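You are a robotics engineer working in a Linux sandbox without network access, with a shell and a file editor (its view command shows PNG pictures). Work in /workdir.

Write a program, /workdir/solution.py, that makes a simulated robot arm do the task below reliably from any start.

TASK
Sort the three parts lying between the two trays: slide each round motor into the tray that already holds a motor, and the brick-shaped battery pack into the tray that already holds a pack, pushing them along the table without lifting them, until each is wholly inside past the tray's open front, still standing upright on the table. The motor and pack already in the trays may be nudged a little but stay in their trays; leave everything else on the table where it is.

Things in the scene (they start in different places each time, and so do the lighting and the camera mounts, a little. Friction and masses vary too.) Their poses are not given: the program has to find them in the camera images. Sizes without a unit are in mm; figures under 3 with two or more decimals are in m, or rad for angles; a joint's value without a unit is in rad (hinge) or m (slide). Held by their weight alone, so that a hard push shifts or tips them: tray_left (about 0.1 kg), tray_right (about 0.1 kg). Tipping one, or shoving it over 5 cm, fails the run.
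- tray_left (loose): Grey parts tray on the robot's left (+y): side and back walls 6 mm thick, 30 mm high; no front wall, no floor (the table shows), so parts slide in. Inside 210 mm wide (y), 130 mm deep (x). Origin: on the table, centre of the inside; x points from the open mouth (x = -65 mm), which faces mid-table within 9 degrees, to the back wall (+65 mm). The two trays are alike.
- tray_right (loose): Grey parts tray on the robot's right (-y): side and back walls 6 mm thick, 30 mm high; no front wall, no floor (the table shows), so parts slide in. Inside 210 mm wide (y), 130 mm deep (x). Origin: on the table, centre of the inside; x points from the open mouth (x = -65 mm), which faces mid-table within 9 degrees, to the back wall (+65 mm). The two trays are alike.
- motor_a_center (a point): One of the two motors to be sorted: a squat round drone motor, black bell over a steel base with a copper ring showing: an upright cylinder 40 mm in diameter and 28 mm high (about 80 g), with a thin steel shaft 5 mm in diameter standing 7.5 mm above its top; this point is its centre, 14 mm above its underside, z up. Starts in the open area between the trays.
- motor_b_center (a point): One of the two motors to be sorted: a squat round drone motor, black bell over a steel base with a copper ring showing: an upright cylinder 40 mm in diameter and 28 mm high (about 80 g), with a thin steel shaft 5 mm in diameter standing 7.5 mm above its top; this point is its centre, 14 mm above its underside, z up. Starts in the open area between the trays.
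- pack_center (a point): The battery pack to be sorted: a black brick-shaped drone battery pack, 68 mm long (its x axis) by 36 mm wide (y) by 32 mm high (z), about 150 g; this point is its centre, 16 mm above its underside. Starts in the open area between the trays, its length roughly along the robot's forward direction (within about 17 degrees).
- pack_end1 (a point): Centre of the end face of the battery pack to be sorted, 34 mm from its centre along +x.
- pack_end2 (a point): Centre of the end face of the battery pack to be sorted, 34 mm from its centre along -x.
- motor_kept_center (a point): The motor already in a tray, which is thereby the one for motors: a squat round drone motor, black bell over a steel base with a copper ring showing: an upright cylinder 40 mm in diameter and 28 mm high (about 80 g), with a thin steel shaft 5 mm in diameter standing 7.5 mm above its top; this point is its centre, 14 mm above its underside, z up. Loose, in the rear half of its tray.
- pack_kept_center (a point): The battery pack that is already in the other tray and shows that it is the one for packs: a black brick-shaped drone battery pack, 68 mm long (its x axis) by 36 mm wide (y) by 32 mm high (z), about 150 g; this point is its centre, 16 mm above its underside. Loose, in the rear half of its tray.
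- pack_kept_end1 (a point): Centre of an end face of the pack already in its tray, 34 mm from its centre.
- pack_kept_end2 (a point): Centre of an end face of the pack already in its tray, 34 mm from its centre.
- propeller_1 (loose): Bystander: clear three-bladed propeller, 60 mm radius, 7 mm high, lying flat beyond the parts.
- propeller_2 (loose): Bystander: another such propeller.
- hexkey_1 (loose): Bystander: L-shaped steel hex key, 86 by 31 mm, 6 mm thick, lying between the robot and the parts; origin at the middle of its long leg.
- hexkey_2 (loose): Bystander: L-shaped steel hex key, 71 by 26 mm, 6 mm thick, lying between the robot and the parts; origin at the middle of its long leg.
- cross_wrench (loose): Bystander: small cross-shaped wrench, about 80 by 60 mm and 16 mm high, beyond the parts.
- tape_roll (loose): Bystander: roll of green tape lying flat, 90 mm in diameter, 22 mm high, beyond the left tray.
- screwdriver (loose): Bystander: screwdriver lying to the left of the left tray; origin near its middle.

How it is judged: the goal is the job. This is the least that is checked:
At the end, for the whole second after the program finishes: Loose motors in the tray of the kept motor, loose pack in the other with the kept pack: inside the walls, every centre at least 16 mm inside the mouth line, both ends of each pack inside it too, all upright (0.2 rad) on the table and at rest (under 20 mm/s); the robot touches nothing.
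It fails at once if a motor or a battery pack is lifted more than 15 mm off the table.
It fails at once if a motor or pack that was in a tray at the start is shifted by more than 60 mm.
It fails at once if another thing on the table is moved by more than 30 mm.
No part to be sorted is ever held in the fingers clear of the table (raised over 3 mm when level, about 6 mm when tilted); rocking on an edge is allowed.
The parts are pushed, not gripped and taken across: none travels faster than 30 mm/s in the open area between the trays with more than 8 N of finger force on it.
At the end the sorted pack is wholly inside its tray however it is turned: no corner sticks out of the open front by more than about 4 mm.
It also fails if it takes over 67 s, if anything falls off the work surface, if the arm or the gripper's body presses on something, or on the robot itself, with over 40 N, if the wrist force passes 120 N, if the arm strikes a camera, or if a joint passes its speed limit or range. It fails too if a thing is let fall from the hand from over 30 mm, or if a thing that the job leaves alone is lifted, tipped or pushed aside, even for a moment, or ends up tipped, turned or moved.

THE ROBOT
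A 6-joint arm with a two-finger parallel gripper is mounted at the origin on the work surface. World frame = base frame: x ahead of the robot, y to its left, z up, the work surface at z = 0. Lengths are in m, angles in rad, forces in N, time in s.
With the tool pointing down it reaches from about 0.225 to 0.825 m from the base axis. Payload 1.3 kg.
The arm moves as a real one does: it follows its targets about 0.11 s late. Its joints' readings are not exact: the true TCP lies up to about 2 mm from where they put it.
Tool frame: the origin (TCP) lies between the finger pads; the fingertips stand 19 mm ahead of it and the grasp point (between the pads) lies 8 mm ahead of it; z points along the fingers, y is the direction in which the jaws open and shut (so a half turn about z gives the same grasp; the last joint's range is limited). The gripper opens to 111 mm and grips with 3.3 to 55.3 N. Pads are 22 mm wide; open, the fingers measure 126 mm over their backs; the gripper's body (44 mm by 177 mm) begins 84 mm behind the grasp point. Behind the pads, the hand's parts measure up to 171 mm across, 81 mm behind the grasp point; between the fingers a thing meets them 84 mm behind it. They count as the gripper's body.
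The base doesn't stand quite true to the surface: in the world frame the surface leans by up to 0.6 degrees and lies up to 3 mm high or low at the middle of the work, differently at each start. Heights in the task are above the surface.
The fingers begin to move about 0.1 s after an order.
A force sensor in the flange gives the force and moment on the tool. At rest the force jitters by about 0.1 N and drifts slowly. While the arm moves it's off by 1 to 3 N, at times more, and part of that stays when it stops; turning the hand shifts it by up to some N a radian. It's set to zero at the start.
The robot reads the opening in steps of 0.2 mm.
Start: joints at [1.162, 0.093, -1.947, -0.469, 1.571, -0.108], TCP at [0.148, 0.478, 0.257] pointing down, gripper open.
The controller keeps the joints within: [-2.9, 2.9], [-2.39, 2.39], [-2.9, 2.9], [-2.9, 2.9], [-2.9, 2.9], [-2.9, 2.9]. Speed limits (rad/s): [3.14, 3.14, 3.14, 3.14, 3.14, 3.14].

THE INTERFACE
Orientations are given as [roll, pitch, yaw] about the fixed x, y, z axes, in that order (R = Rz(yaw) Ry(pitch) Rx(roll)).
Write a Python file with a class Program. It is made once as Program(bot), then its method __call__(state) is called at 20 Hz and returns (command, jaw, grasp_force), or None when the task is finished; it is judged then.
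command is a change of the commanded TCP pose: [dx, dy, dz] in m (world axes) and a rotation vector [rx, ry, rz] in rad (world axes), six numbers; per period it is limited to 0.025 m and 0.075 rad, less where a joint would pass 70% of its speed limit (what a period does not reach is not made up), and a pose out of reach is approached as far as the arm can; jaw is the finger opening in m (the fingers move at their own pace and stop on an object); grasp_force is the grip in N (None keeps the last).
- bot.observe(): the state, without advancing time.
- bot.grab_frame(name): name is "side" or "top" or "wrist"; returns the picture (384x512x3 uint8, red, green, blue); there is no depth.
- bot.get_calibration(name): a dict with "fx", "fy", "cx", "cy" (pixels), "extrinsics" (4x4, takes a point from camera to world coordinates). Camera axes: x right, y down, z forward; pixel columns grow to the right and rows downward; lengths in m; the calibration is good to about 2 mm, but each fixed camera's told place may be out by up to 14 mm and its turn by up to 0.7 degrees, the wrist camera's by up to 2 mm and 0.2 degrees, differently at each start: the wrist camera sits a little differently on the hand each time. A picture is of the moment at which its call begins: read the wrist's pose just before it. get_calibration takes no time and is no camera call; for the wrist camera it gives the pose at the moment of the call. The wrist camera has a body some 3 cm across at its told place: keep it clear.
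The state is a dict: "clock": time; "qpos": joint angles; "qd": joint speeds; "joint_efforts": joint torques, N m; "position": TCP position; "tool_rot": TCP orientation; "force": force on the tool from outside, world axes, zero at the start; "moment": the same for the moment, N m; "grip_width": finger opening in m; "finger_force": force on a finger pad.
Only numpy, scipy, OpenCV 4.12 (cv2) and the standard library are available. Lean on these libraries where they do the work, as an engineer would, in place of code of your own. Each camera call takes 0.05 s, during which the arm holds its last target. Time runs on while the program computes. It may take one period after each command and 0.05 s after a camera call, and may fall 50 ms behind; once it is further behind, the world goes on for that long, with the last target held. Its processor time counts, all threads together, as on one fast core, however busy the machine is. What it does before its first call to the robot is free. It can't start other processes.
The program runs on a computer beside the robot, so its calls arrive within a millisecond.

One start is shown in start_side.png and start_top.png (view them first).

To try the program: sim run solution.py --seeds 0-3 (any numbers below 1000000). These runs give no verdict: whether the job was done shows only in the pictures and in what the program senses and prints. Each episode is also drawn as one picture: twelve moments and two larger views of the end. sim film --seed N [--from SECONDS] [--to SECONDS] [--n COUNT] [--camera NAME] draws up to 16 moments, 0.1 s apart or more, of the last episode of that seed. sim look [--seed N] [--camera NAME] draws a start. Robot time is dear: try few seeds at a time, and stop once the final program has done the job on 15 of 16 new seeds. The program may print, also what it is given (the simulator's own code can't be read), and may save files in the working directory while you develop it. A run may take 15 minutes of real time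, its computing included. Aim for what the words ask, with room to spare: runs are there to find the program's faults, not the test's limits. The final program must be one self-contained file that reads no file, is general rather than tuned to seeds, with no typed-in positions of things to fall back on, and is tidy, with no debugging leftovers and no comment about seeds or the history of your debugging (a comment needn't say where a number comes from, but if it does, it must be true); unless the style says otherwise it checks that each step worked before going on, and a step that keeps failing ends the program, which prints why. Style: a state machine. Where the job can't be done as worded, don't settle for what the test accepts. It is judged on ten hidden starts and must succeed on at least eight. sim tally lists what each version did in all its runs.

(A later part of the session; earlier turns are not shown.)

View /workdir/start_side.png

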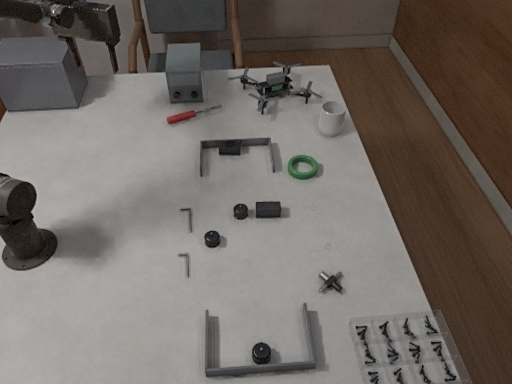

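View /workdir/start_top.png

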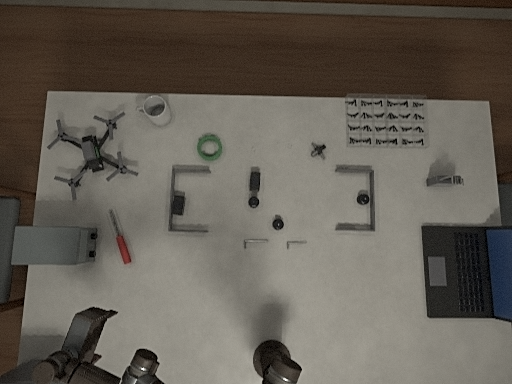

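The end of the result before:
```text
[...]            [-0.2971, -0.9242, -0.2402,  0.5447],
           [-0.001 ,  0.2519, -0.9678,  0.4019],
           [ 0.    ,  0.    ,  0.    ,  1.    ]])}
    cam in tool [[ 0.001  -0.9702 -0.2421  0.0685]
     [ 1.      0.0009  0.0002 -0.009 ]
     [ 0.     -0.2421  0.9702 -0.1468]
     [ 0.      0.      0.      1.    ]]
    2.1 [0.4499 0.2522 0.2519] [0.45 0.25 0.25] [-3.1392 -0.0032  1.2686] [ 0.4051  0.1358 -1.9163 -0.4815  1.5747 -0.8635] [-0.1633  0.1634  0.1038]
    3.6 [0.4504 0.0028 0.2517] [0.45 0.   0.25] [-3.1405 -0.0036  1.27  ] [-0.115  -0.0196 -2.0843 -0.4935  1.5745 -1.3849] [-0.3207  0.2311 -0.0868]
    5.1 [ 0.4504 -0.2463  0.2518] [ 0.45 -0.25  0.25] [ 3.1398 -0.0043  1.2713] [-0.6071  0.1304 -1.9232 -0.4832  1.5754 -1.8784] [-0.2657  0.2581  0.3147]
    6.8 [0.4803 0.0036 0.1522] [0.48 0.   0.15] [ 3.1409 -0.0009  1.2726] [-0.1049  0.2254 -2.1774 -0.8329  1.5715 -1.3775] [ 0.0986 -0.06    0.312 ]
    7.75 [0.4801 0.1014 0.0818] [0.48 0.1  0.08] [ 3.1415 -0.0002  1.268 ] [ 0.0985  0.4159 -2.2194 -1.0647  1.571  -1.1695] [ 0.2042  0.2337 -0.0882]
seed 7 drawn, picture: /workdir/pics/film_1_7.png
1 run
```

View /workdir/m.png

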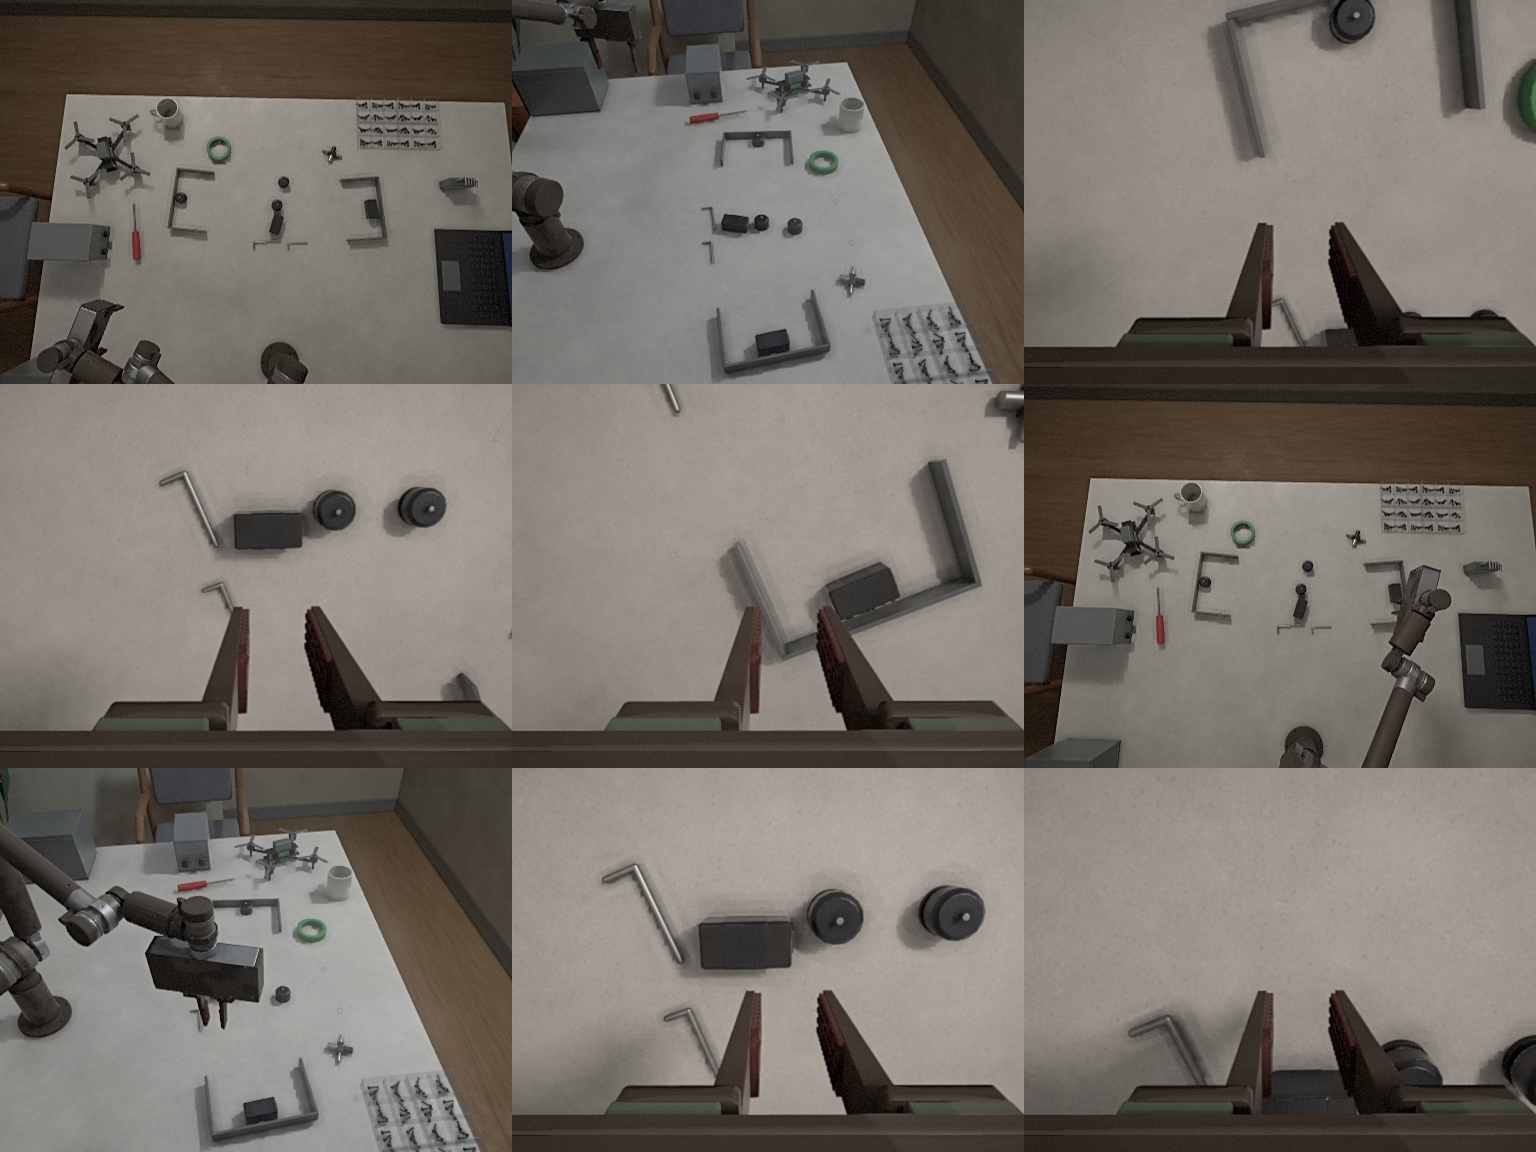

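```bash
cd /workdir; cat > solution.py <<'E'
"""Sort two motors and a battery pack into their trays by pushing them along the table.

The top camera finds the trays roughly; the wrist camera then measures trays and parts by
fitting their known outlines. Each part is pushed with the sides of the two slightly parted
fingertips, which cradle a motor and hold a pack square, along a curve chosen for clearance.
The hand pushes along its +x axis, so the wrist camera keeps the part in view.

Poses on the table are arrays (x, y, yaw). Lengths are in m, angles in rad.
"""
from dataclasses import dataclass
from enum import Enum, auto
from itertools import product

import cv2
import numpy as np
from scipy.spatial.transform import Rotation

# Robot
PERIOD = 0.05
REACH = (0.225, 0.825)
TIP_AHEAD = 0.019           # fingertips ahead of the TCP
FINGER_WIDTH = 0.022        # along the pushing direction
FINGER_THICKNESS = 0.010    # along the jaw direction, with an allowance for the taper
JAW_OPEN = 0.110
GRIP_FORCE = 20.0           # only holds the jaw gap; nothing is gripped

# Tray
TRAY_DEPTH, TRAY_WIDTH, TRAY_WALL = 0.130, 0.210, 0.006

# Heights of the fingertips above the table
SURVEY_HEIGHT = 0.23
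HOVER_HEIGHT = 0.07
PUSH_HEIGHT = 0.010         # low on the parts, yet above hex keys and propellers

# Motion
TRAVEL_SPEED, TURN_SPEED = 0.42, 1.35
PUSH_SPEED, CONTACT_SPEED, TOUCH_SPEED = 0.09, 0.03, 0.015
RUN_UP = 0.012              # gap between fingers and part when the hand comes down
VIEW_AHEAD = 0.045          # middle of the wrist camera's clear view, ahead of the TCP
TOUCH_FORCE, BLOCKED_FORCE = 4.0, 9.0

# Checks
MIN_PART_SCORE, MIN_TRAY_SCORE = 0.45, 0.15
INSIDE_MARGIN = 0.008       # a sorted part's outline lies at least this far past the mouth
MAX_TRIES = 3
TIME_LIMIT = 65.0


# ---------------------------------------------------------------- geometry

def wrap(angle, period=2 * np.pi):
    return (angle + period / 2) % period - period / 2


def unit(angle):
    return np.stack([np.cos(angle), np.sin(angle)], axis=-1)


def to_world(points, poses):
    """Points (n, 2) of a body at poses (..., 3), in the world: (..., n, 2)."""
    x, y, yaw = (poses[..., i, None] for i in range(3))
    c, s = np.cos(yaw), np.sin(yaw)
    return np.stack([x + c * points[:, 0] - s * points[:, 1],
                     y + s * points[:, 0] + c * points[:, 1]], axis=-1)


def to_body(points, pose):
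    return (points - pose[:2]) @ np.stack([unit(pose[2]), unit(pose[2] + np.pi / 2)], axis=1)


def rectangle(length, width):
    return np.array([(1, -1), (1, 1), (-1, 1), (-1, -1)]) * (length / 2, width / 2)


def pose_grid(centre, reach, step, turn=0.0, turn_step=1.0):
    """Poses around centre: +-reach in position (one value, or one per axis), +-turn in yaw."""
    spans = zip((*np.broadcast_to(reach, 2), turn), (step, step, turn_step))
    axes = [np.arange(-round(r / s), round(r / s) + 1) * s for r, s in spans]
    return centre + np.stack(np.meshgrid(*axes), axis=-1).reshape(-1, 3)


class Prism:
    """An upright body: an anticlockwise footprint, sampled as rim points with outward normals."""

    def __init__(self, corners, height, spacing, is_round=False):
        self.corners, self.height, self.is_round = np.array(corners, float), height, is_round
        rim, normals = [], []
        for a, b in zip(self.corners, np.roll(self.corners, -1, axis=0)):
            length = np.linalg.norm(b - a)
            n = max(1, round(length / spacing))
            rim += [a + (b - a) * (i + 0.5) / n for i in range(n)]
            normals += [np.array([b[1] - a[1], a[0] - b[0]]) / length] * n
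        self.rim, self.normals = np.float32(rim), np.float32(normals)
        self.outline = np.vstack([self.rim, self.corners])


def tray_corners():
    d, w, t = TRAY_DEPTH / 2, TRAY_WIDTH / 2, TRAY_WALL
    half = [(d + t, w + t), (-d, w + t), (-d, w), (d, w)]
    return half + [(x, -y) for x, y in reversed(half)]


MOTOR_RADIUS, PACK_WIDTH, PACK_LENGTH = 0.020, 0.036, 0.068
MOTOR = Prism(MOTOR_RADIUS * unit(np.arange(24) * np.pi / 12), 0.028, 0.006, is_round=True)
PACK = Prism(rectangle(PACK_WIDTH, PACK_LENGTH), 0.032, 0.006)  # yaw: normal of a long side
TRAY = Prism(tray_corners(), 0.030, 0.014)

JAW_GAP = {MOTOR: 0.025, PACK: 0.036}
# From the TCP to the centre of a part that rests against both fingers.
SEAT = {MOTOR: FINGER_WIDTH / 2 + np.sqrt(MOTOR_RADIUS ** 2 - (JAW_GAP[MOTOR] / 2) ** 2),
        PACK: FINGER_WIDTH / 2 + PACK_WIDTH / 2}


@dataclass(eq=False)
class Body:
    name: str
    shape: Prism
    pose: np.ndarray
    tries: int = 0

    def outline(self):
        return to_world(self.shape.outline, self.pose)


def depth_inside(part, tray):
    """How far the part's outline lies past the tray's mouth; negative if it is not inside."""
    local = to_body(part.outline(), tray.pose)
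    centre = to_body(part.pose[:2], tray.pose)
    if abs(centre[1]) > TRAY_WIDTH / 2 or centre[0] > TRAY_DEPTH / 2:
        return -np.inf
    return local[:, 0].min() + TRAY_DEPTH / 2


# ---------------------------------------------------------------- vision

class View:
    """One calibrated picture, in which the outlines of dark bodies can be fitted."""

    def __init__(self, picture, calibration, table_z):
        self.grey = np.log(cv2.cvtColor(picture, cv2.COLOR_RGB2GRAY).astype(np.float32) + 10)
        self.table_z = table_z
        c = calibration
        intrinsics = np.array([[c["fx"], 0, c["cx"]], [0, c["fy"], c["cy"]], [0, 0, 1]])
        extrinsics = np.asarray(c["extrinsics"])
        self.matrix = np.float32(intrinsics @ np.linalg.inv(extrinsics)[:3])
        self.eye = np.float32(extrinsics[:3, 3])
        self.pixel = (self.eye[2] - table_z) / c["fx"]
        self.hidden = np.zeros(self.grey.shape, np.uint8)

    def project(self, xy, z):
        u, v, w = (m[0] * xy[..., 0] + m[1] * xy[..., 1] + m[2] * z + m[3] for m in self.matrix)
        return np.stack([u / w, v / w], axis=-1).astype(np.float32)

    def cover(self, mask, footprint, z_low, z_high):
        """Draw the silhouette of a convex upright body into mask."""
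        pixels = np.vstack([self.project(footprint, z) for z in (z_low, z_high)])
        cv2.fillConvexPoly(mask, cv2.convexHull(np.int32(np.round(pixels))), 1)

    def hide_hand(self, hand, tip_z, jaw):
        """Leave the fingers and the gripper's body out of all fits."""
        for side in (-1, 1):
            finger = rectangle(0.026, 0.020) + (0, side * (jaw / 2 + 0.007))
            self.cover(self.hidden, to_world(finger, hand), tip_z, tip_z + 0.09)
        self.cover(self.hidden, to_world(rectangle(0.046, 0.18), hand), tip_z + 0.085, tip_z + 0.12)

    def scores(self, shape, poses, scale):
        """For each pose, how much darker it is just inside the silhouette than just outside."""
        image = cv2.GaussianBlur(self.grey, (0, 0), max(0.5, 0.5 * scale / self.pixel))
        image[self.hidden > 0] = np.nan
        scores = []
        for chunk in np.array_split(np.float32(poses), len(poses) // 1000 + 1):
            rim = to_world(shape.rim, chunk)
            normals = to_world(shape.normals, chunk * np.float32((0, 0, 1)))
            to_eye = self.eye[:2] - rim
            side_seen = normals[..., 0] * to_eye[..., 0] + normals[..., 1] * to_eye[..., 1] > 0
            z = np.where(side_seen, np.float32(0), np.float32(shape.height)) + np.float32(self.table_z)
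            outer, inner = (cv2.remap(image, self.project(rim + np.float32(d) * normals, z), None,
                                      cv2.INTER_LINEAR, borderValue=np.nan) for d in (scale, -scale))
            contrast = np.tanh((outer - inner) / (0.6 if shape is not TRAY else 0.3))
            seen = np.maximum(np.isfinite(contrast).sum(axis=1), 0.75 * len(shape.rim))
            scores.append(np.nansum(contrast, axis=1) / seen)
        return np.concatenate(scores)

    def fit(self, shape, poses, step):
        """The best of the candidate poses (spaced by step), refined; and its score."""
        radius = np.linalg.norm(shape.corners, axis=1).max()
        while True:
            scores = self.scores(shape, poses, max(step, 1.2 * self.pixel))
            best = poses[np.argmax(scores)]
            if step < max(0.0005, self.pixel / 2):
                return best, float(self.scores(shape, best[None], max(0.002, self.pixel))[0])
            step /= 2
            turn = 0 if shape.is_round else 3 * step / radius
            poses = pose_grid(best, 3 * step, step, turn, step / radius)

    def fit_near(self, shape, pose, reach, turn):
        step = 0.003
        radius = np.linalg.norm(shape.corners, axis=1).max()
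        turn = 0 if shape.is_round else turn
        return self.fit(shape, pose_grid(pose, reach, step, turn, 1.5 * step / radius), step)

    def clutter(self, parts):
        """Table positions of thin dark things, such as hex keys, other than the given parts."""
        size = 2 * round(0.006 / self.pixel) + 1
        kernel = cv2.getStructuringElement(cv2.MORPH_ELLIPSE, (size, size))
        thin = cv2.morphologyEx(cv2.GaussianBlur(self.grey, (0, 0), 0.7), cv2.MORPH_BLACKHAT, kernel)
        known = self.hidden.copy()
        for part in parts:
            self.cover(known, part.outline(), self.table_z, self.table_z + part.shape.height)
        known = cv2.dilate(known, np.ones((7, 7), np.uint8))
        _, labels, stats, _ = cv2.connectedComponentsWithStats(np.uint8((thin > 0.2) & (known == 0)))
        rows, cols = np.nonzero((labels > 0) & (stats[labels, cv2.CC_STAT_AREA] >= 20))
        m = self.matrix
        plane = np.column_stack([m[:, 0], m[:, 1], m[:, 2] * (self.table_z + 0.003) + m[:, 3]])
        points = np.linalg.solve(plane, np.stack([cols, rows, np.ones(len(rows))]))
        return (points[:2] / points[2]).T


def find_tray_roughly(view, side):
    """Search the robot's reach on one side (+1 left, -1 right) for a tray facing mid-table."""
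    step = 0.008
    centre = np.array([np.mean(REACH), side * REACH[1] / 2, side * np.pi / 2])
    poses = pose_grid(centre, ((REACH[1] - REACH[0]) / 2, REACH[1] / 2), step, 0.12, 0.12)
    usable = (np.hypot(poses[:, 0], poses[:, 1]) < REACH[1]) & (side * poses[:, 1] > TRAY_DEPTH)
    return view.fit(TRAY, poses[usable], step / 2)


def find_kept_part(view, shape, tray):
    """Best fit of a part of this shape in the rear of the tray."""
    step = 0.004
    turn = 0 if shape.is_round else np.pi / 2
    local = pose_grid(np.array([TRAY_DEPTH / 6, 0, 0]), (TRAY_DEPTH / 4, TRAY_WIDTH / 2 - 0.016),
                      step, turn, 0.16)
    poses = np.column_stack([to_world(local[:, :2], tray.pose), local[:, 2] + tray.pose[2]])
    return view.fit(shape, poses, step)


def find_loose_parts(view, middle):
    """The pack and the two motors in the open area around middle, each with its score."""
    step, reach = 0.004, (0.7 * TRAY_WIDTH, 0.13)
    found = []
    for name, shape in (("pack", PACK), ("first motor", MOTOR), ("second motor", MOTOR)):
        poses = pose_grid(np.array([*middle, np.pi / 2]), reach, step, 0 if shape.is_round else 0.3, 0.15)
        for other, _ in found:
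            poses = poses[np.linalg.norm(poses[:, :2] - other.pose[:2], axis=1) > 1.7 * MOTOR_RADIUS]
        pose, score = view.fit(shape, poses, step)
        found.append((Body(name, shape, pose), score))
    return found
E
cat > viz.py <<'E'
import cv2,numpy as np
from solution import *
def draw(v,im,bodies,pts=None,k=2):
    im=cv2.resize(im[...,::-1],None,fx=k,fy=k,interpolation=cv2.INTER_CUBIC)
    h=cv2.resize(v.hidden,None,fx=k,fy=k,interpolation=cv2.INTER_NEAREST)>0; im[h,0]=np.minimum(im[h,0].astype(int)+50,255)
    for sh,p in bodies:
        for z,c in((0,(0,160,255)),(sh.height,(0,255,0))):
            cv2.polylines(im,[np.int32(((v.project(to_world(sh.corners,p),z+v.table_z)+.5)*k-.5)*16)],True,c,1,cv2.LINE_AA,4)
    if pts is not None:
        for q in v.project(pts,v.table_z+.003): cv2.circle(im,tuple(np.int32(q*k)),0,(0,0,255))
    return im
E
cat > t1.py <<'E'
import pickle,time
from viz import *
np.set_printoptions(precision=4,suppress=True)
r=pickle.load(open('d/probe.pkl','rb'))
def V(i):
    n,c,st,im=r[i];v=View(im,c,0.)
    if n=='wrist': v.hide_hand(np.r_[st['position'][:2],st['tool_rot'][2]],st['position'][2]-.019,st['grip_width'])
    return v
out=[]
t=time.time();v=V(0);tr=[find_tray_roughly(v,s) for s in(1,-1)];print(tr,time.time()-t);out.append(draw(v,r[0][3],[(TRAY,p) for p,_ in tr]))
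for i,(p,_) in zip((2,4),tr):
    t=time.time();v=V(i);q,s=v.fit_near(TRAY,p,.036,.07);print(q,s,time.time()-t)
    k=[find_kept_part(v,sh,Body('',TRAY,q)) for sh in(MOTOR,PACK)];print(k,time.time()-t)
    out.append(draw(v,r[i][3],[(TRAY,q),max(zip((MOTOR,PACK),k),key=lambda a:a[1][1])[0:1]+(max(k,key=lambda a:a[1])[0],)]))
t=time.time();v=V(3);f=find_loose_parts(v,(tr[0][0][:2]+tr[1][0][:2])/2);print([(b.pose,s) for b,s in f],time.time()-t)
out.append(draw(v,r[3][3],[(b.shape,b.pose) for b,_ in f],v.clutter([b for b,_ in f])))
v=V(7)
for b,_ in f:
    t=time.time();print(v.fit_near(b.shape,b.pose,.012,.2),time.time()-t)
cv2.imwrite('m.png',np.vstack([np.hstack(out[:2]),np.hstack(out[2:])]))
E
python3 t1.py
```

View /workdir/m.png

```text
[(array([0.536 , 0.3215, 1.4963]), 0.7805046833736796), (array([ 0.524 , -0.2895, -1.466 ]), 0.6805672981369664)] 0.09282469749450684
[0.5356 0.3249 1.4935] 0.5106896055696156 0.024375438690185547
[(array([0.5458, 0.3668, 1.4935]), 0.8399396472507052), (array([0.5557, 0.3785, 2.5135]), 0.36678299249387253)] 0.05896782875061035
[ 0.524  -0.2846 -1.4745] 0.5731529101990817 0.01870560646057129
[(array([ 0.5377, -0.315 , -1.4745]), 0.35576359430948895), (array([ 0.5218, -0.3175, -1.3835]), 0.6004969652961282)] 0.053243398666381836
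[(array([0.458 , 0.02  , 1.2968]), 0.645823646994198), (array([ 0.613 , -0.0045,  1.5708]), 0.834967295328776), (array([0.527 , 0.019 , 1.5708]), 0.8036168416341146)] 0.061959028244018555
(array([0.4584, 0.02  , 1.287 ]), 0.6352033054127413) 0.007184743881225586
(array([ 0.6122, -0.0037,  1.5708]), 0.8200770219167074) 0.004094362258911133
(array([0.5278, 0.019 , 1.5708]), 0.7890373865763346) 0.003579378128051758
```

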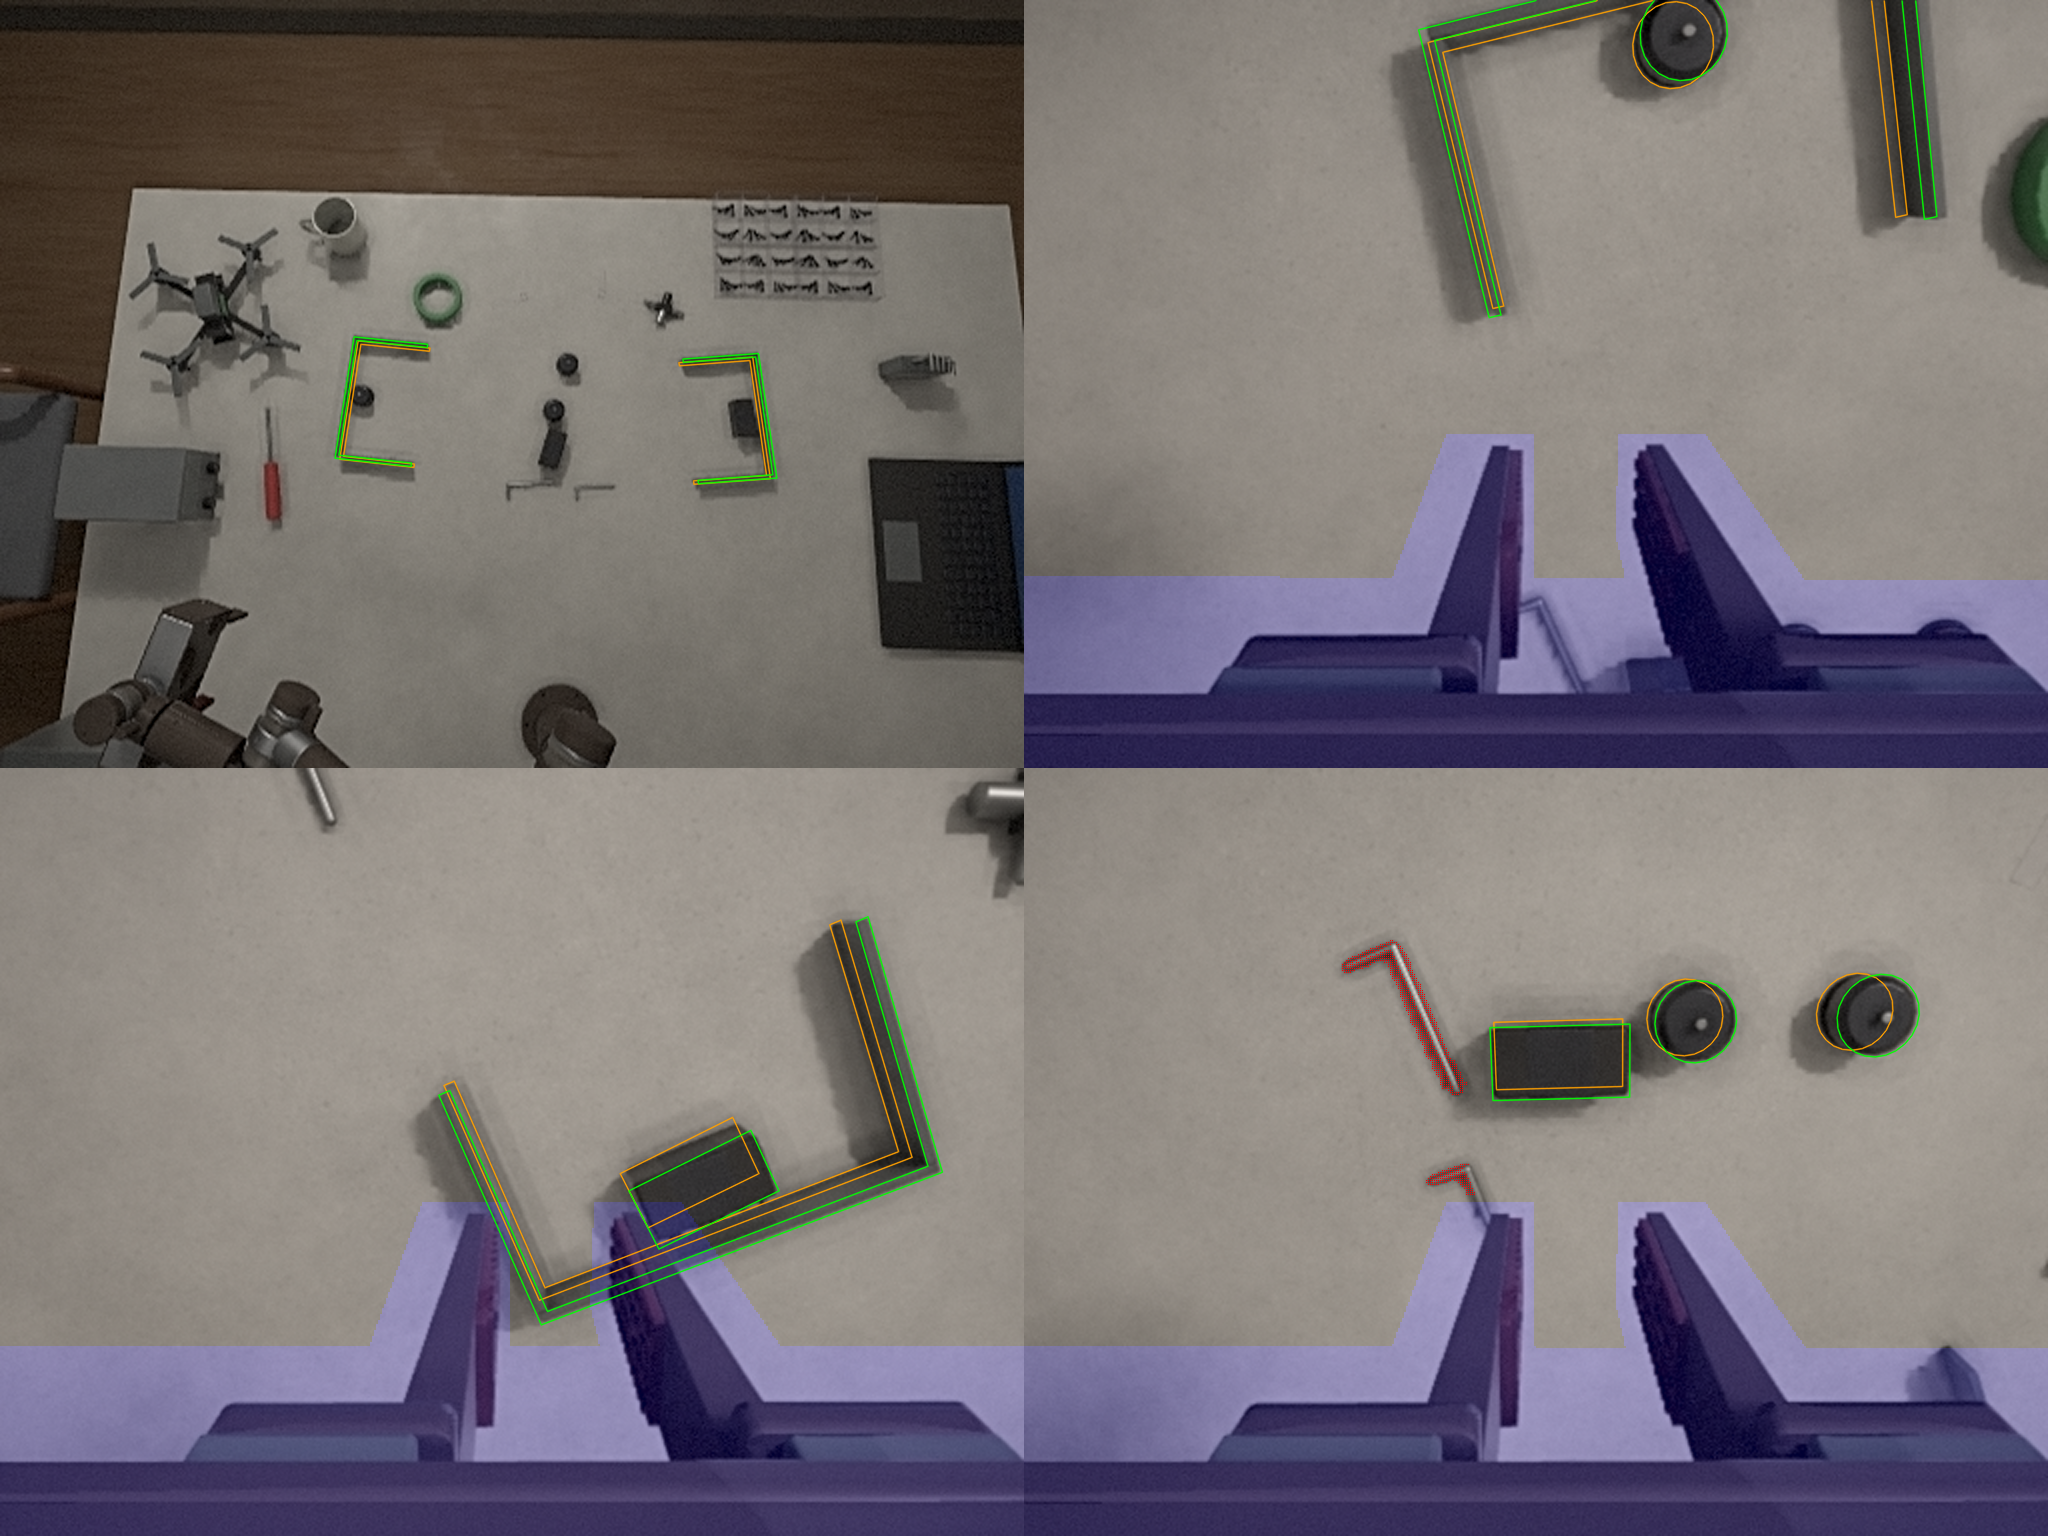

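```bash
cd /workdir; python3 - <<'E'
s=open('solution.py').read()
s=s.replace("JAW_OPEN = 0.110\n","")
s=s.replace("""SURVEY_HEIGHT = 0.23
HOVER_HEIGHT = 0.07
""","""SURVEY_HEIGHT = 0.25
AIM_HEIGHT = 0.15
HOVER_HEIGHT = 0.055
""")
s=s.replace("MAX_TRIES = 3\n","MAX_SLIP = 0.010            # of a part from its seat on the fingers\nMAX_TRIES = 3\n")
s+='''

# ---------------------------------------------------------------- planning

class DistanceMap:
    """Signed distance to the given bodies and points, on a 1 mm grid over the robot's reach."""
    CELL = 0.001
    ORIGIN = np.array([REACH[0], -0.5])

    def __init__(self, bodies=(), points=np.empty((0, 2))):
        self.size = np.int32(np.round(np.array([REACH[1] - REACH[0], 1.0]) / self.CELL))
        solid = np.zeros(self.size[::-1], np.uint8)
        for body in bodies:
            cv2.fillPoly(solid, [self.cells(to_world(body.shape.corners, body.pose))], 1)
        cells = self.cells(points)
        solid[cells[:, 1], cells[:, 0]] = 1
        outside, inside = (cv2.distanceTransform(m, cv2.DIST_L2, 5) for m in (1 - solid, solid))
        self.distance = np.minimum(outside - inside, 1000) * self.CELL

    def cells(self, points):
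        return np.clip(np.int32((points - self.ORIGIN) / self.CELL + 0.5), 0, self.size - 1)

    def clearance(self, outlines):
        cells = self.cells(outlines)
        return self.distance[cells[..., 1], cells[..., 0]].min(axis=-1)


@dataclass
class Push:
    part: Body
    hand: np.ndarray    # hand poses, from where it comes down to where it stops
    cost: float
    clearance: float


def candidate_paths(part, tray, leave_room):
    """Bezier curves from the part into the tray: part poses (paths, steps, 3), with the yaw
    being that of the hand, and the angle between that yaw and the direction of travel."""
    offsets = (-0.055, -0.042, 0.042, 0.055) + (() if leave_room else (-0.025, 0.0, 0.025))
    options = np.array(list(product(np.linspace(-0.5, 0.5, 11), (0.2, 0.4), (-0.034, -0.027, -0.020), offsets)))
    veer, handle = options[:, 0], options[:, 1]
    start, goals = part.pose[:2], to_world(options[:, 2:], tray.pose)
    length = np.linalg.norm(goals - start, axis=1)
    first = start + (handle * length)[:, None] * unit(tray.pose[2] + veer)
    second = goals - 0.25 * length[:, None] * unit(tray.pose[2])
    t = np.linspace(0, 1, 50)[:, None]
    xy = ((1 - t) ** 3 * start + 3 * t * (1 - t) ** 2 * first[:, None]
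          + 3 * t ** 2 * (1 - t) * second[:, None] + t ** 3 * goals[:, None])
    tangent = np.gradient(xy, axis=1)
    heading = tray.pose[2] + wrap(np.arctan2(tangent[..., 1], tangent[..., 0]) - tray.pose[2])
    skew = np.zeros_like(heading)
    if not part.shape.is_round:
        # The fingers meet the pack square to its side and then gradually turn it into the curve.
        fade = np.clip(1 - t.T / 0.6, 0, 1)
        skew = wrap(part.pose[2] - heading[:, :1], np.pi) * fade ** 2 * (3 - 2 * fade)
    return np.dstack([xy, heading + skew]), np.abs(skew).max(axis=1)


def plan_push(part, tray, others, clutter, band, leave_room):
    """The push that best keeps clear of other bodies and of the clutter, and within the band
    of x in which the parts started: beyond that lie propellers too clear to be seen."""
    poses, skew = candidate_paths(part, tray, leave_room)
    hand = poses.copy()
    hand[..., :2] -= SEAT[part.shape] * unit(poses[..., 2])
    landing = hand[:, :1].copy()
    landing[..., :2] -= RUN_UP * unit(landing[..., 2])
    hand = np.concatenate([landing, hand], axis=1)

    fingers = Prism(rectangle(FINGER_WIDTH, JAW_GAP[part.shape] + 2 * FINGER_THICKNESS), 0, 0.008)
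    part_sweep, finger_sweep = to_world(part.shape.outline, poses), to_world(fingers.outline, hand)
    tall, low = DistanceMap(bodies=others), DistanceMap(points=clutter)
    part_tall, finger_tall = tall.clearance(part_sweep), tall.clearance(finger_sweep)
    part_low, finger_low = low.clearance(part_sweep), low.clearance(finger_sweep)
    in_band = np.minimum(part_sweep[..., 0] - band[0], band[1] - part_sweep[..., 0]).min(axis=-1)
    past_mouth = to_body(part_sweep[:, -1], tray.pose)[..., 0].min(axis=1) + TRAY_DEPTH / 2

    def risk(clearance, scale=0.005):
        return np.exp(-clearance / scale)

    steps = np.linalg.norm(np.diff(poses[..., :2], axis=1), axis=-1)
    curvature = (np.abs(np.diff(poses[..., 2], axis=1)) / (steps + 1e-6)).max(axis=1)
    cost = (10 * (risk(part_tall).mean(axis=1) + risk(finger_tall).mean(axis=1))
            + 40 * risk(part_low).mean(axis=1) + 5 * risk(finger_low).mean(axis=1)
            + 3 * risk(in_band).mean(axis=1)
            + 3 * risk(finger_tall[:, 0])
            + 2 * (risk(part_tall[:, -1], 0.012) + risk(past_mouth, 0.012))
            + 0.3 * (skew / 0.3) ** 4 + 0.3 * (curvature / 8) ** 2 + steps.sum(axis=1))
    best = np.argmin(cost)
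    clearance = min(c[best].min() for c in (part_tall, finger_tall, part_low))
    return Push(part, hand[best], float(cost[best]), float(clearance))


def timed(path, speed, ramp=0.3):
    """Resample a path of (x, y, z, yaw) at the control period, with smooth start and stop.
    speed is one value, or one for each segment."""
    steps = np.diff(path, axis=0)
    durations = np.maximum(np.linalg.norm(steps[:, :3], axis=1) / speed, np.abs(steps[:, 3]) / TURN_SPEED)
    times = np.r_[0, np.cumsum(durations + 1e-9)]
    n = round(ramp / PERIOD)
    clock = np.arange(-n, np.ceil(times[-1] / PERIOD) + n) * PERIOD
    clock = np.convolve(np.clip(clock, 0, times[-1]), np.ones(n) / n, "valid")
    return np.column_stack([np.interp(clock, times, column) for column in path.T])


# ---------------------------------------------------------------- robot

class Arm:
    """Moves the downward-pointing hand. Its place is (x, y, z of the fingertips, yaw).
    The motions are generators that yield one command per control period."""

    def __init__(self, bot):
        self.bot = bot
        self.jaw = JAW_GAP[MOTOR]
        self.target = self.place()
        self.rotation = Rotation.from_euler("xyz", bot.observe()["tool_rot"])

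    def place(self):
        state = self.bot.observe()
        return np.r_[state["position"] - np.array([0, 0, TIP_AHEAD]), state["tool_rot"][2]]

    def force(self):
        return np.array(self.bot.observe()["force"])

    def step(self, place):
        rotation = Rotation.from_euler("xyz", [np.pi, 0, place[3]])
        command = np.r_[place[:3] - self.target[:3], (rotation * self.rotation.inv()).as_rotvec()]
        self.target, self.rotation = np.array(place), rotation
        return command

    def follow(self, places, stop=lambda: False):
        """Run through the places; returns False if stop() cut the motion short."""
        for place in places:
            if stop():
                return False
            yield self.step(place)
        return True

    def settle(self):
        """Wait until the arm is still, then count further motion from where it really is."""
        for waited in range(16):
            if waited >= 3 and np.abs(self.bot.observe()["qd"]).max() < 0.01:
                break
            yield np.zeros(6)
        self.target = self.place()
        self.rotation = Rotation.from_euler("xyz", self.bot.observe()["tool_rot"])

    def move(self, *places):
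        yield from self.follow(timed(np.array([self.target, *places]), TRAVEL_SPEED))
        yield from self.settle()

    def lower(self, place, speed, limit):
        """Go down to place; returns False if something pushed back with more than limit."""
        rest = self.force()[2]
        places = timed(np.array([self.target, place]), speed, ramp=0.15)
        return (yield from self.follow(places, lambda: self.force()[2] - rest > limit))


# ---------------------------------------------------------------- the task

class State(Enum):
    FIND_TRAYS = auto()
    MEASURE_TRAY = auto()
    FEEL_TABLE = auto()
    FIND_PARTS = auto()
    CHOOSE = auto()
    AIM = auto()
    DESCEND = auto()
    PUSH = auto()
    VERIFY = auto()
    DONE = auto()


class Failure(Exception):
    pass


class Program:
    """Each state is a generator that yields commands and returns the next state."""

    def __init__(self, bot):
        self.bot = bot
        self.arm = Arm(bot)
        self.trays, self.kept, self.touches = [], [], []
        self.tray_for = {}
        self.loose, self.sorted = [], []
        self.clutter = self.band = self.push = None
        self.failures = Counter()
        self.commands = self.run()

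    def __call__(self, state):
        if state["clock"] > TIME_LIMIT:
            print("Stopped: out of time.")
            return None
        command = next(self.commands, None)
        return None if command is None else (command, self.arm.jaw, GRIP_FORCE)

    def run(self):
        handlers = {State.FIND_TRAYS: self.find_trays, State.MEASURE_TRAY: self.measure_tray,
                    State.FEEL_TABLE: self.feel_table, State.FIND_PARTS: self.find_parts,
                    State.CHOOSE: self.choose, State.AIM: self.aim, State.DESCEND: self.descend,
                    State.PUSH: self.push_part, State.VERIFY: self.verify}
        state = State.FIND_TRAYS
        try:
            while state is not State.DONE:
                state = yield from handlers[state]()
            print("Done: all three parts were seen inside their trays.")
        except Failure as failure:
            print(f"Stopped in {state.name}: {failure}.")
            yield from self.arm.move(self.raised())

    # Helpers

    def retry(self, state, subject, reason):
        """Note a failed step and go to state, unless work on this subject keeps failing."""
        self.failures[subject] += 1
        if self.failures[subject] >= MAX_TRIES:
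            raise Failure(f"{subject}: {reason}, after {MAX_TRIES} tries")
        print(f"Trying again, {subject}: {reason}.")
        return state

    def table_z(self, y):
        """Height of the table, interpolated between the places where it was touched."""
        if not self.touches:
            return 0.0
        return np.interp(y, *np.array(sorted(self.touches)).T)

    def place(self, hand, height):
        return np.stack([hand[..., 0], hand[..., 1], self.table_z(hand[..., 1]) + height, hand[..., 2]], axis=-1)

    def raised(self):
        """The present place, lifted above the parts if it is lower."""
        place = self.arm.target.copy()
        place[2] = max(place[2], self.table_z(place[1]) + HOVER_HEIGHT)
        return place

    def snap(self):
        place, jaw = self.arm.place(), self.bot.observe()["grip_width"]
        calibration = self.bot.get_calibration("wrist")
        view = View(self.bot.grab_frame("wrist"), calibration, self.table_z(place[1]))
        view.hide_hand(place[[0, 1, 3]], place[2], jaw)
        return view

    def look_at(self, point, yaw, height):
        hand = np.r_[point - VIEW_AHEAD * unit(yaw), yaw]
        yield from self.arm.move(self.raised(), self.place(hand, height))
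        return self.snap()

    def plan(self, part):
        others = [b for b in self.trays + self.kept + self.sorted + self.loose if b is not part]
        leave_room = any(b.shape is part.shape and b is not part for b in self.loose)
        return plan_push(part, self.tray_for[part.shape], others, self.clutter, self.band, leave_room)

    # States

    def find_trays(self):
        yield np.zeros(6)
        view = View(self.bot.grab_frame("top"), self.bot.get_calibration("top"), 0.0)
        self.trays = []
        for name, side in (("left tray", 1), ("right tray", -1)):
            pose, score = find_tray_roughly(view, side)
            if score < MIN_TRAY_SCORE:
                return self.retry(State.FIND_TRAYS, name, "not seen from above")
            self.trays.append(Body(name, TRAY, pose))
        return State.MEASURE_TRAY

    def measure_tray(self):
        tray = self.trays[len(self.kept)]
        height = SURVEY_HEIGHT + 0.03 * self.failures[tray.name]
        view = yield from self.look_at(tray.pose[:2], np.pi / 2, height)
        pose, score = view.fit_near(TRAY, tray.pose, 0.036, 0.08)
        if score < MIN_TRAY_SCORE:
            return self.retry(State.MEASURE_TRAY, tray.name, "not seen from the wrist")
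        tray.pose = pose
        fits = {shape: find_kept_part(view, shape, tray) for shape in (MOTOR, PACK)}
        shape = max(fits, key=lambda s: fits[s][1])
        if fits[shape][1] < MIN_PART_SCORE or shape in self.tray_for:
            return self.retry(State.MEASURE_TRAY, tray.name, "cannot tell what it holds")
        self.kept.append(Body(f"part kept in the {tray.name}", shape, fits[shape][0]))
        self.tray_for[shape] = tray
        return State.FEEL_TABLE

    def feel_table(self):
        """Touch the bare table just in front of the tray to learn its height there."""
        tray = self.trays[len(self.touches)]
        spot = tray.pose[:2] - 0.6 * TRAY_DEPTH * unit(tray.pose[2])
        above, below = (np.r_[spot, z, self.arm.target[3]] for z in (0.013, -0.013))
        yield from self.arm.move(above + (0, 0, HOVER_HEIGHT, 0), above)
        if (yield from self.arm.lower(below, TOUCH_SPEED, TOUCH_FORCE)):
            return self.retry(State.FEEL_TABLE, "table", "not felt")
        self.touches.append((spot[1], self.arm.place()[2]))
        return State.MEASURE_TRAY if len(self.touches) < len(self.trays) else State.FIND_PARTS

    def find_parts(self):
        middle = np.mean([tray.pose[:2] for tray in self.trays], axis=0)
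        height = SURVEY_HEIGHT + 0.04 * self.failures["loose parts"]
        view = yield from self.look_at(middle, np.pi / 2, height)
        found = find_loose_parts(view, middle)
        for part, score in found:
            if score < MIN_PART_SCORE:
                return self.retry(State.FIND_PARTS, "loose parts", f"the {part.name} was not seen")
        self.loose = [part for part, _ in found]
        self.clutter = view.clutter(self.loose)
        x = np.vstack([part.outline() for part in self.loose])[:, 0]
        self.band = (x.min(), x.max())
        return State.CHOOSE

    def choose(self):
        """Take the part with the freest way next; turning the hand round costs a little."""
        yield np.zeros(6)
        if not self.loose:
            return State.DONE
        self.push = min(map(self.plan, self.loose),
                        key=lambda push: push.cost + 0.1 * abs(push.hand[0, 2] - self.arm.target[3]))
        return State.AIM

    def aim(self):
        """Measure the part and its neighbours again from close by, and plan the push anew."""
        part = self.push.part
        self.arm.jaw = JAW_GAP[part.shape]
        view = yield from self.look_at(part.pose[:2], self.push.hand[0, 2], AIM_HEIGHT)
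        for body in self.loose:
            reach, turn = (0.03, 0.8) if body is part else (0.012, 0.3)
            pose, score = view.fit_near(body.shape, body.pose, reach, turn)
            if score >= MIN_PART_SCORE:
                body.pose = pose
            elif body is part:
                return self.retry(State.AIM, part.name, "not seen")
        self.clutter = np.vstack([self.clutter, view.clutter(self.loose + self.sorted + self.kept)])
        self.push = self.plan(part)
        if self.push.clearance < -0.002:
            return self.retry(State.CHOOSE, part.name, "no free way to its tray")
        return State.DESCEND

    def descend(self):
        landing = self.push.hand[0]
        yield from self.arm.move(self.place(landing, HOVER_HEIGHT))
        yield from self.arm.move(self.place(landing, HOVER_HEIGHT - 0.012))
        if not (yield from self.arm.lower(self.place(landing, PUSH_HEIGHT), 0.05, TOUCH_FORCE)):
            yield from self.arm.move(self.raised())
            return self.retry(State.CHOOSE, self.push.part.name, "the fingers came down on something")
        yield from self.arm.settle()
        return State.PUSH

    def push_part(self):
        """Push along the planned curve, watching the force and that the part stays seated."""
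        part, path = self.push.part, self.place(self.push.hand, PUSH_HEIGHT)
        path[0] = self.arm.target
        speeds = np.linspace(CONTACT_SPEED, PUSH_SPEED, 6)[np.minimum(np.arange(len(path) - 1), 5)]
        places = timed(path, speeds)
        rest = self.arm.force()
        trouble = None
        for stretch in np.array_split(places, len(places) // 10 + 1):
            if not (yield from self.arm.follow(
                    stretch, lambda: np.linalg.norm(self.arm.force() - rest) > BLOCKED_FORCE)):
                trouble = "the push was blocked"
            elif not self.is_seated(part):
                trouble = "it slipped off the fingers"
            if trouble:
                break
        yield from self.arm.settle()
        back = self.arm.target - np.r_[RUN_UP * unit(self.arm.target[3]), 0, 0]
        yield from self.arm.follow(timed(np.array([self.arm.target, back]), PUSH_SPEED, ramp=0.15))
        return self.retry(State.CHOOSE, part.name, trouble) if trouble else State.VERIFY

    def is_seated(self, part):
        x, y, _, yaw = self.arm.place()
        seat = np.r_[(x, y) + SEAT[part.shape] * unit(yaw), yaw]
        pose, score = self.snap().fit_near(part.shape, seat, 0.015, 0.3)
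        seen = score >= MIN_SEATED_SCORE
        part.pose = pose if seen else seat
        return seen and abs(to_body(pose[:2], seat)[1]) < MAX_SLIP and abs(pose[2] - yaw) < 0.3

    def verify(self):
        """Look into the tray: the pushed part, and any sorted before it, must be well inside."""
        part = self.push.part
        tray = self.tray_for[part.shape]
        view = yield from self.look_at(tray.pose[:2], tray.pose[2], AIM_HEIGHT + 0.04)
        pose, score = view.fit_near(TRAY, tray.pose, 0.012, 0.06)
        if score >= MIN_TRAY_SCORE:
            tray.pose = pose
        self.loose.remove(part)
        self.sorted.append(part)
        for body in [b for b in self.sorted if b.shape is part.shape]:
            pose, score = view.fit_near(body.shape, body.pose, 0.018, 0.4)
            if score >= MIN_PART_SCORE:
                body.pose = pose
            if score < MIN_PART_SCORE or depth_inside(body, tray) < INSIDE_MARGIN:
                self.sorted.remove(body)
                self.loose.append(body)
                self.retry(State.CHOOSE, body.name, "not seen inside its tray")
        return State.CHOOSE
'''
s=s.replace("from dataclasses","from collections import Counter\nfrom dataclasses").replace("    tries: int = 0\n","")
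s=s.replace("MIN_PART_SCORE, MIN_TRAY_SCORE = 0.45, 0.15","MIN_PART_SCORE, MIN_SEATED_SCORE, MIN_TRAY_SCORE = 0.42, 0.3, 0.15")
open('solution.py','w').write(s)
E
cat > dbg_tail.py <<'E'

import pickle,os,time
np.set_printoptions(precision=4,suppress=True,linewidth=200)
_P=Program; _fit=View.fit; _vi=View.__init__
LOG=[]
def vi(s,p,c,z): _vi(s,p,c,z); s.rec=dict(im=p,c=c,z=z,fits=[],hidden=s.hidden); LOG.append(s.rec)
def fit(s,sh,poses,step):
    r=_fit(s,sh,poses,step); s.rec['fits'].append(({MOTOR:'M',PACK:'P',TRAY:'T'}[sh],r[0],r[1])); return r
View.__init__=vi;View.fit=fit
class Program(_P):
    def __init__(s,bot):
        s.slips=[];s.fm=0;s.plans=[];s.zs=[]
        for n in 'find_trays measure_tray feel_table find_parts choose aim descend push_part verify'.split(): setattr(s,n,s.wrapst(n,getattr(s,n)))
        super().__init__(bot)
    def wrapst(s,n,f):
        def g():
            k=len(LOG);s.slips=[];s.fm=0;s.zs=[]
            r=yield from f()
            for l in LOG[k:]: l['state']=n
            t=s.bot.observe()['clock'];x=''
            sc=' '.join(f'{a}{c:.2f}' for l in LOG[k:] for a,b,c in l['fits'])
            if n=='feel_table': x=np.array(s.touches[-1:])
            if n=='aim':
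                x=f'{s.push.part.name} {s.push.part.pose} cost {s.push.cost:.2f} clr {s.push.clearance*1e3:.1f}'
                s.plans.append((s.push.hand,s.clutter,[(b.shape.corners,b.pose) for b in s.trays+s.kept+s.loose+s.sorted]))
            if n=='descend': x=f'err {(s.arm.place()-s.place(s.push.hand[0],PUSH_HEIGHT))*1e3}'
            if n=='push_part':
                a=np.array(s.slips); x=f'seat(mm,mm,deg) '+' '.join('%.0f,%.0f,%.0f'%tuple(q) for q in a)+f' h {min(s.zs)*1e3:.1f}..{max(s.zs)*1e3:.1f} fing {s.fm:.1f}'; sc='min %.2f'%min(c for l in LOG[k:] for a,b,c in l['fits'])
            if n=='verify': x=[(b.name,round(depth_inside(b,s.tray_for[b.shape])*1e3)) for b in s.sorted]
            if n not in('choose',): print(f'{t:5.1f} {n} {sc} {x}')
            return r
        return g
    def is_seated(s,part):
        x,y,z,yaw=s.arm.place();seat=np.r_[(x,y)+SEAT[part.shape]*unit(yaw),yaw];r=super().is_seated(part)
        s.slips.append([*to_body(part.pose[:2],seat)*1e3,np.degrees(part.pose[2]-yaw)]);s.zs.append(z-s.table_z(y));return r
    def __call__(s,st):
        s.fm=max(s.fm,st['finger_force']);r=super().__call__(st)
        if r is None:
            c=s.bot.get_calibration('top');fn='d/log_%d.pkl'%int(time.time()*10%1e6);print(fn)
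            View(s.bot.grab_frame('top'),c,0);LOG[-1]['state']='end'
            pickle.dump((LOG,s.plans),open(fn,'wb'))
        return r
E
cat > mk.sh <<'E'
cat solution.py dbg_tail.py > dbg.py
E
sh mk.sh; sim run dbg.py --seeds 7
```

```text
seed 7: ran (50.27 s, 0.77 s of it while the program computed)
  peaks (forces smoothed over 0.04 s; joint_speed as a share of its limit): {'wrist_N': 12.28, 'joint_speed': 0.4}
  printed:
      0.2 find_trays T0.78 T0.69 
      2.1 measure_tray T0.46 M0.89 P0.38 
      4.8 feel_table  [[0.2471 0.0031]]
      7.5 measure_tray T0.42 M0.43 P0.66 
     10.2 feel_table  [[-0.2074 -0.0006]]
     11.9 find_parts P0.68 M0.89 M0.80 
     13.5 aim P0.53 M0.81 M0.87 second motor [ 0.6136 -0.0041  1.5708] cost 0.90 clr 27.4
     16.3 descend  err [0.0163 0.2247 0.0897 1.1727]
     21.9 push_part min 0.60 seat(mm,mm,deg) 7,-1,0 -1,-0,0 -1,-0,0 -1,-0,0 -1,0,0 -1,0,0 -1,-0,0 -1,-0,0 -1,-0,0 h 7.9..12.1 fing 0.2
     23.1 verify T0.59 M0.81 [('second motor', 34)]
     27.0 aim P0.70 M0.75 pack [0.4575 0.0207 1.287 ] cost 2.27 clr 11.0
     29.6 descend  err [ 0.1896 -1.1163  0.0721 -2.9103]
     34.6 push_part min 0.50 seat(mm,mm,deg) 5,3,1 -4,2,0 -4,2,1 -4,1,1 -4,1,0 -4,1,1 -4,0,1 -5,0,1 -5,0,1 h 8.0..12.8 fing 0.4
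     36.0 verify T0.49 P0.66 [('second motor', 34), ('pack', 15)]
     39.7 aim M0.86 first motor [0.5279 0.0193 1.5708] cost 0.63 clr 39.0
     42.3 descend  err [0.0431 0.1836 0.068  0.8403]
     47.5 push_part min 0.60 seat(mm,mm,deg) 10,-1,0 -1,-0,0 -1,-0,0 -1,-0,0 -1,0,0 -1,0,0 -1,0,0 -1,-0,0 -1,-0,0 h 8.4..12.5 fing 0.3
     48.9 verify T0.56 M0.81 M0.83 [('second motor', 29), ('pack', 15), ('first motor', 23)]
    Done: all three parts were seen inside their trays.
    d/log_176758.pkl
seed 7 drawn, picture: /workdir/pics/film_2_7.png
1 run
```

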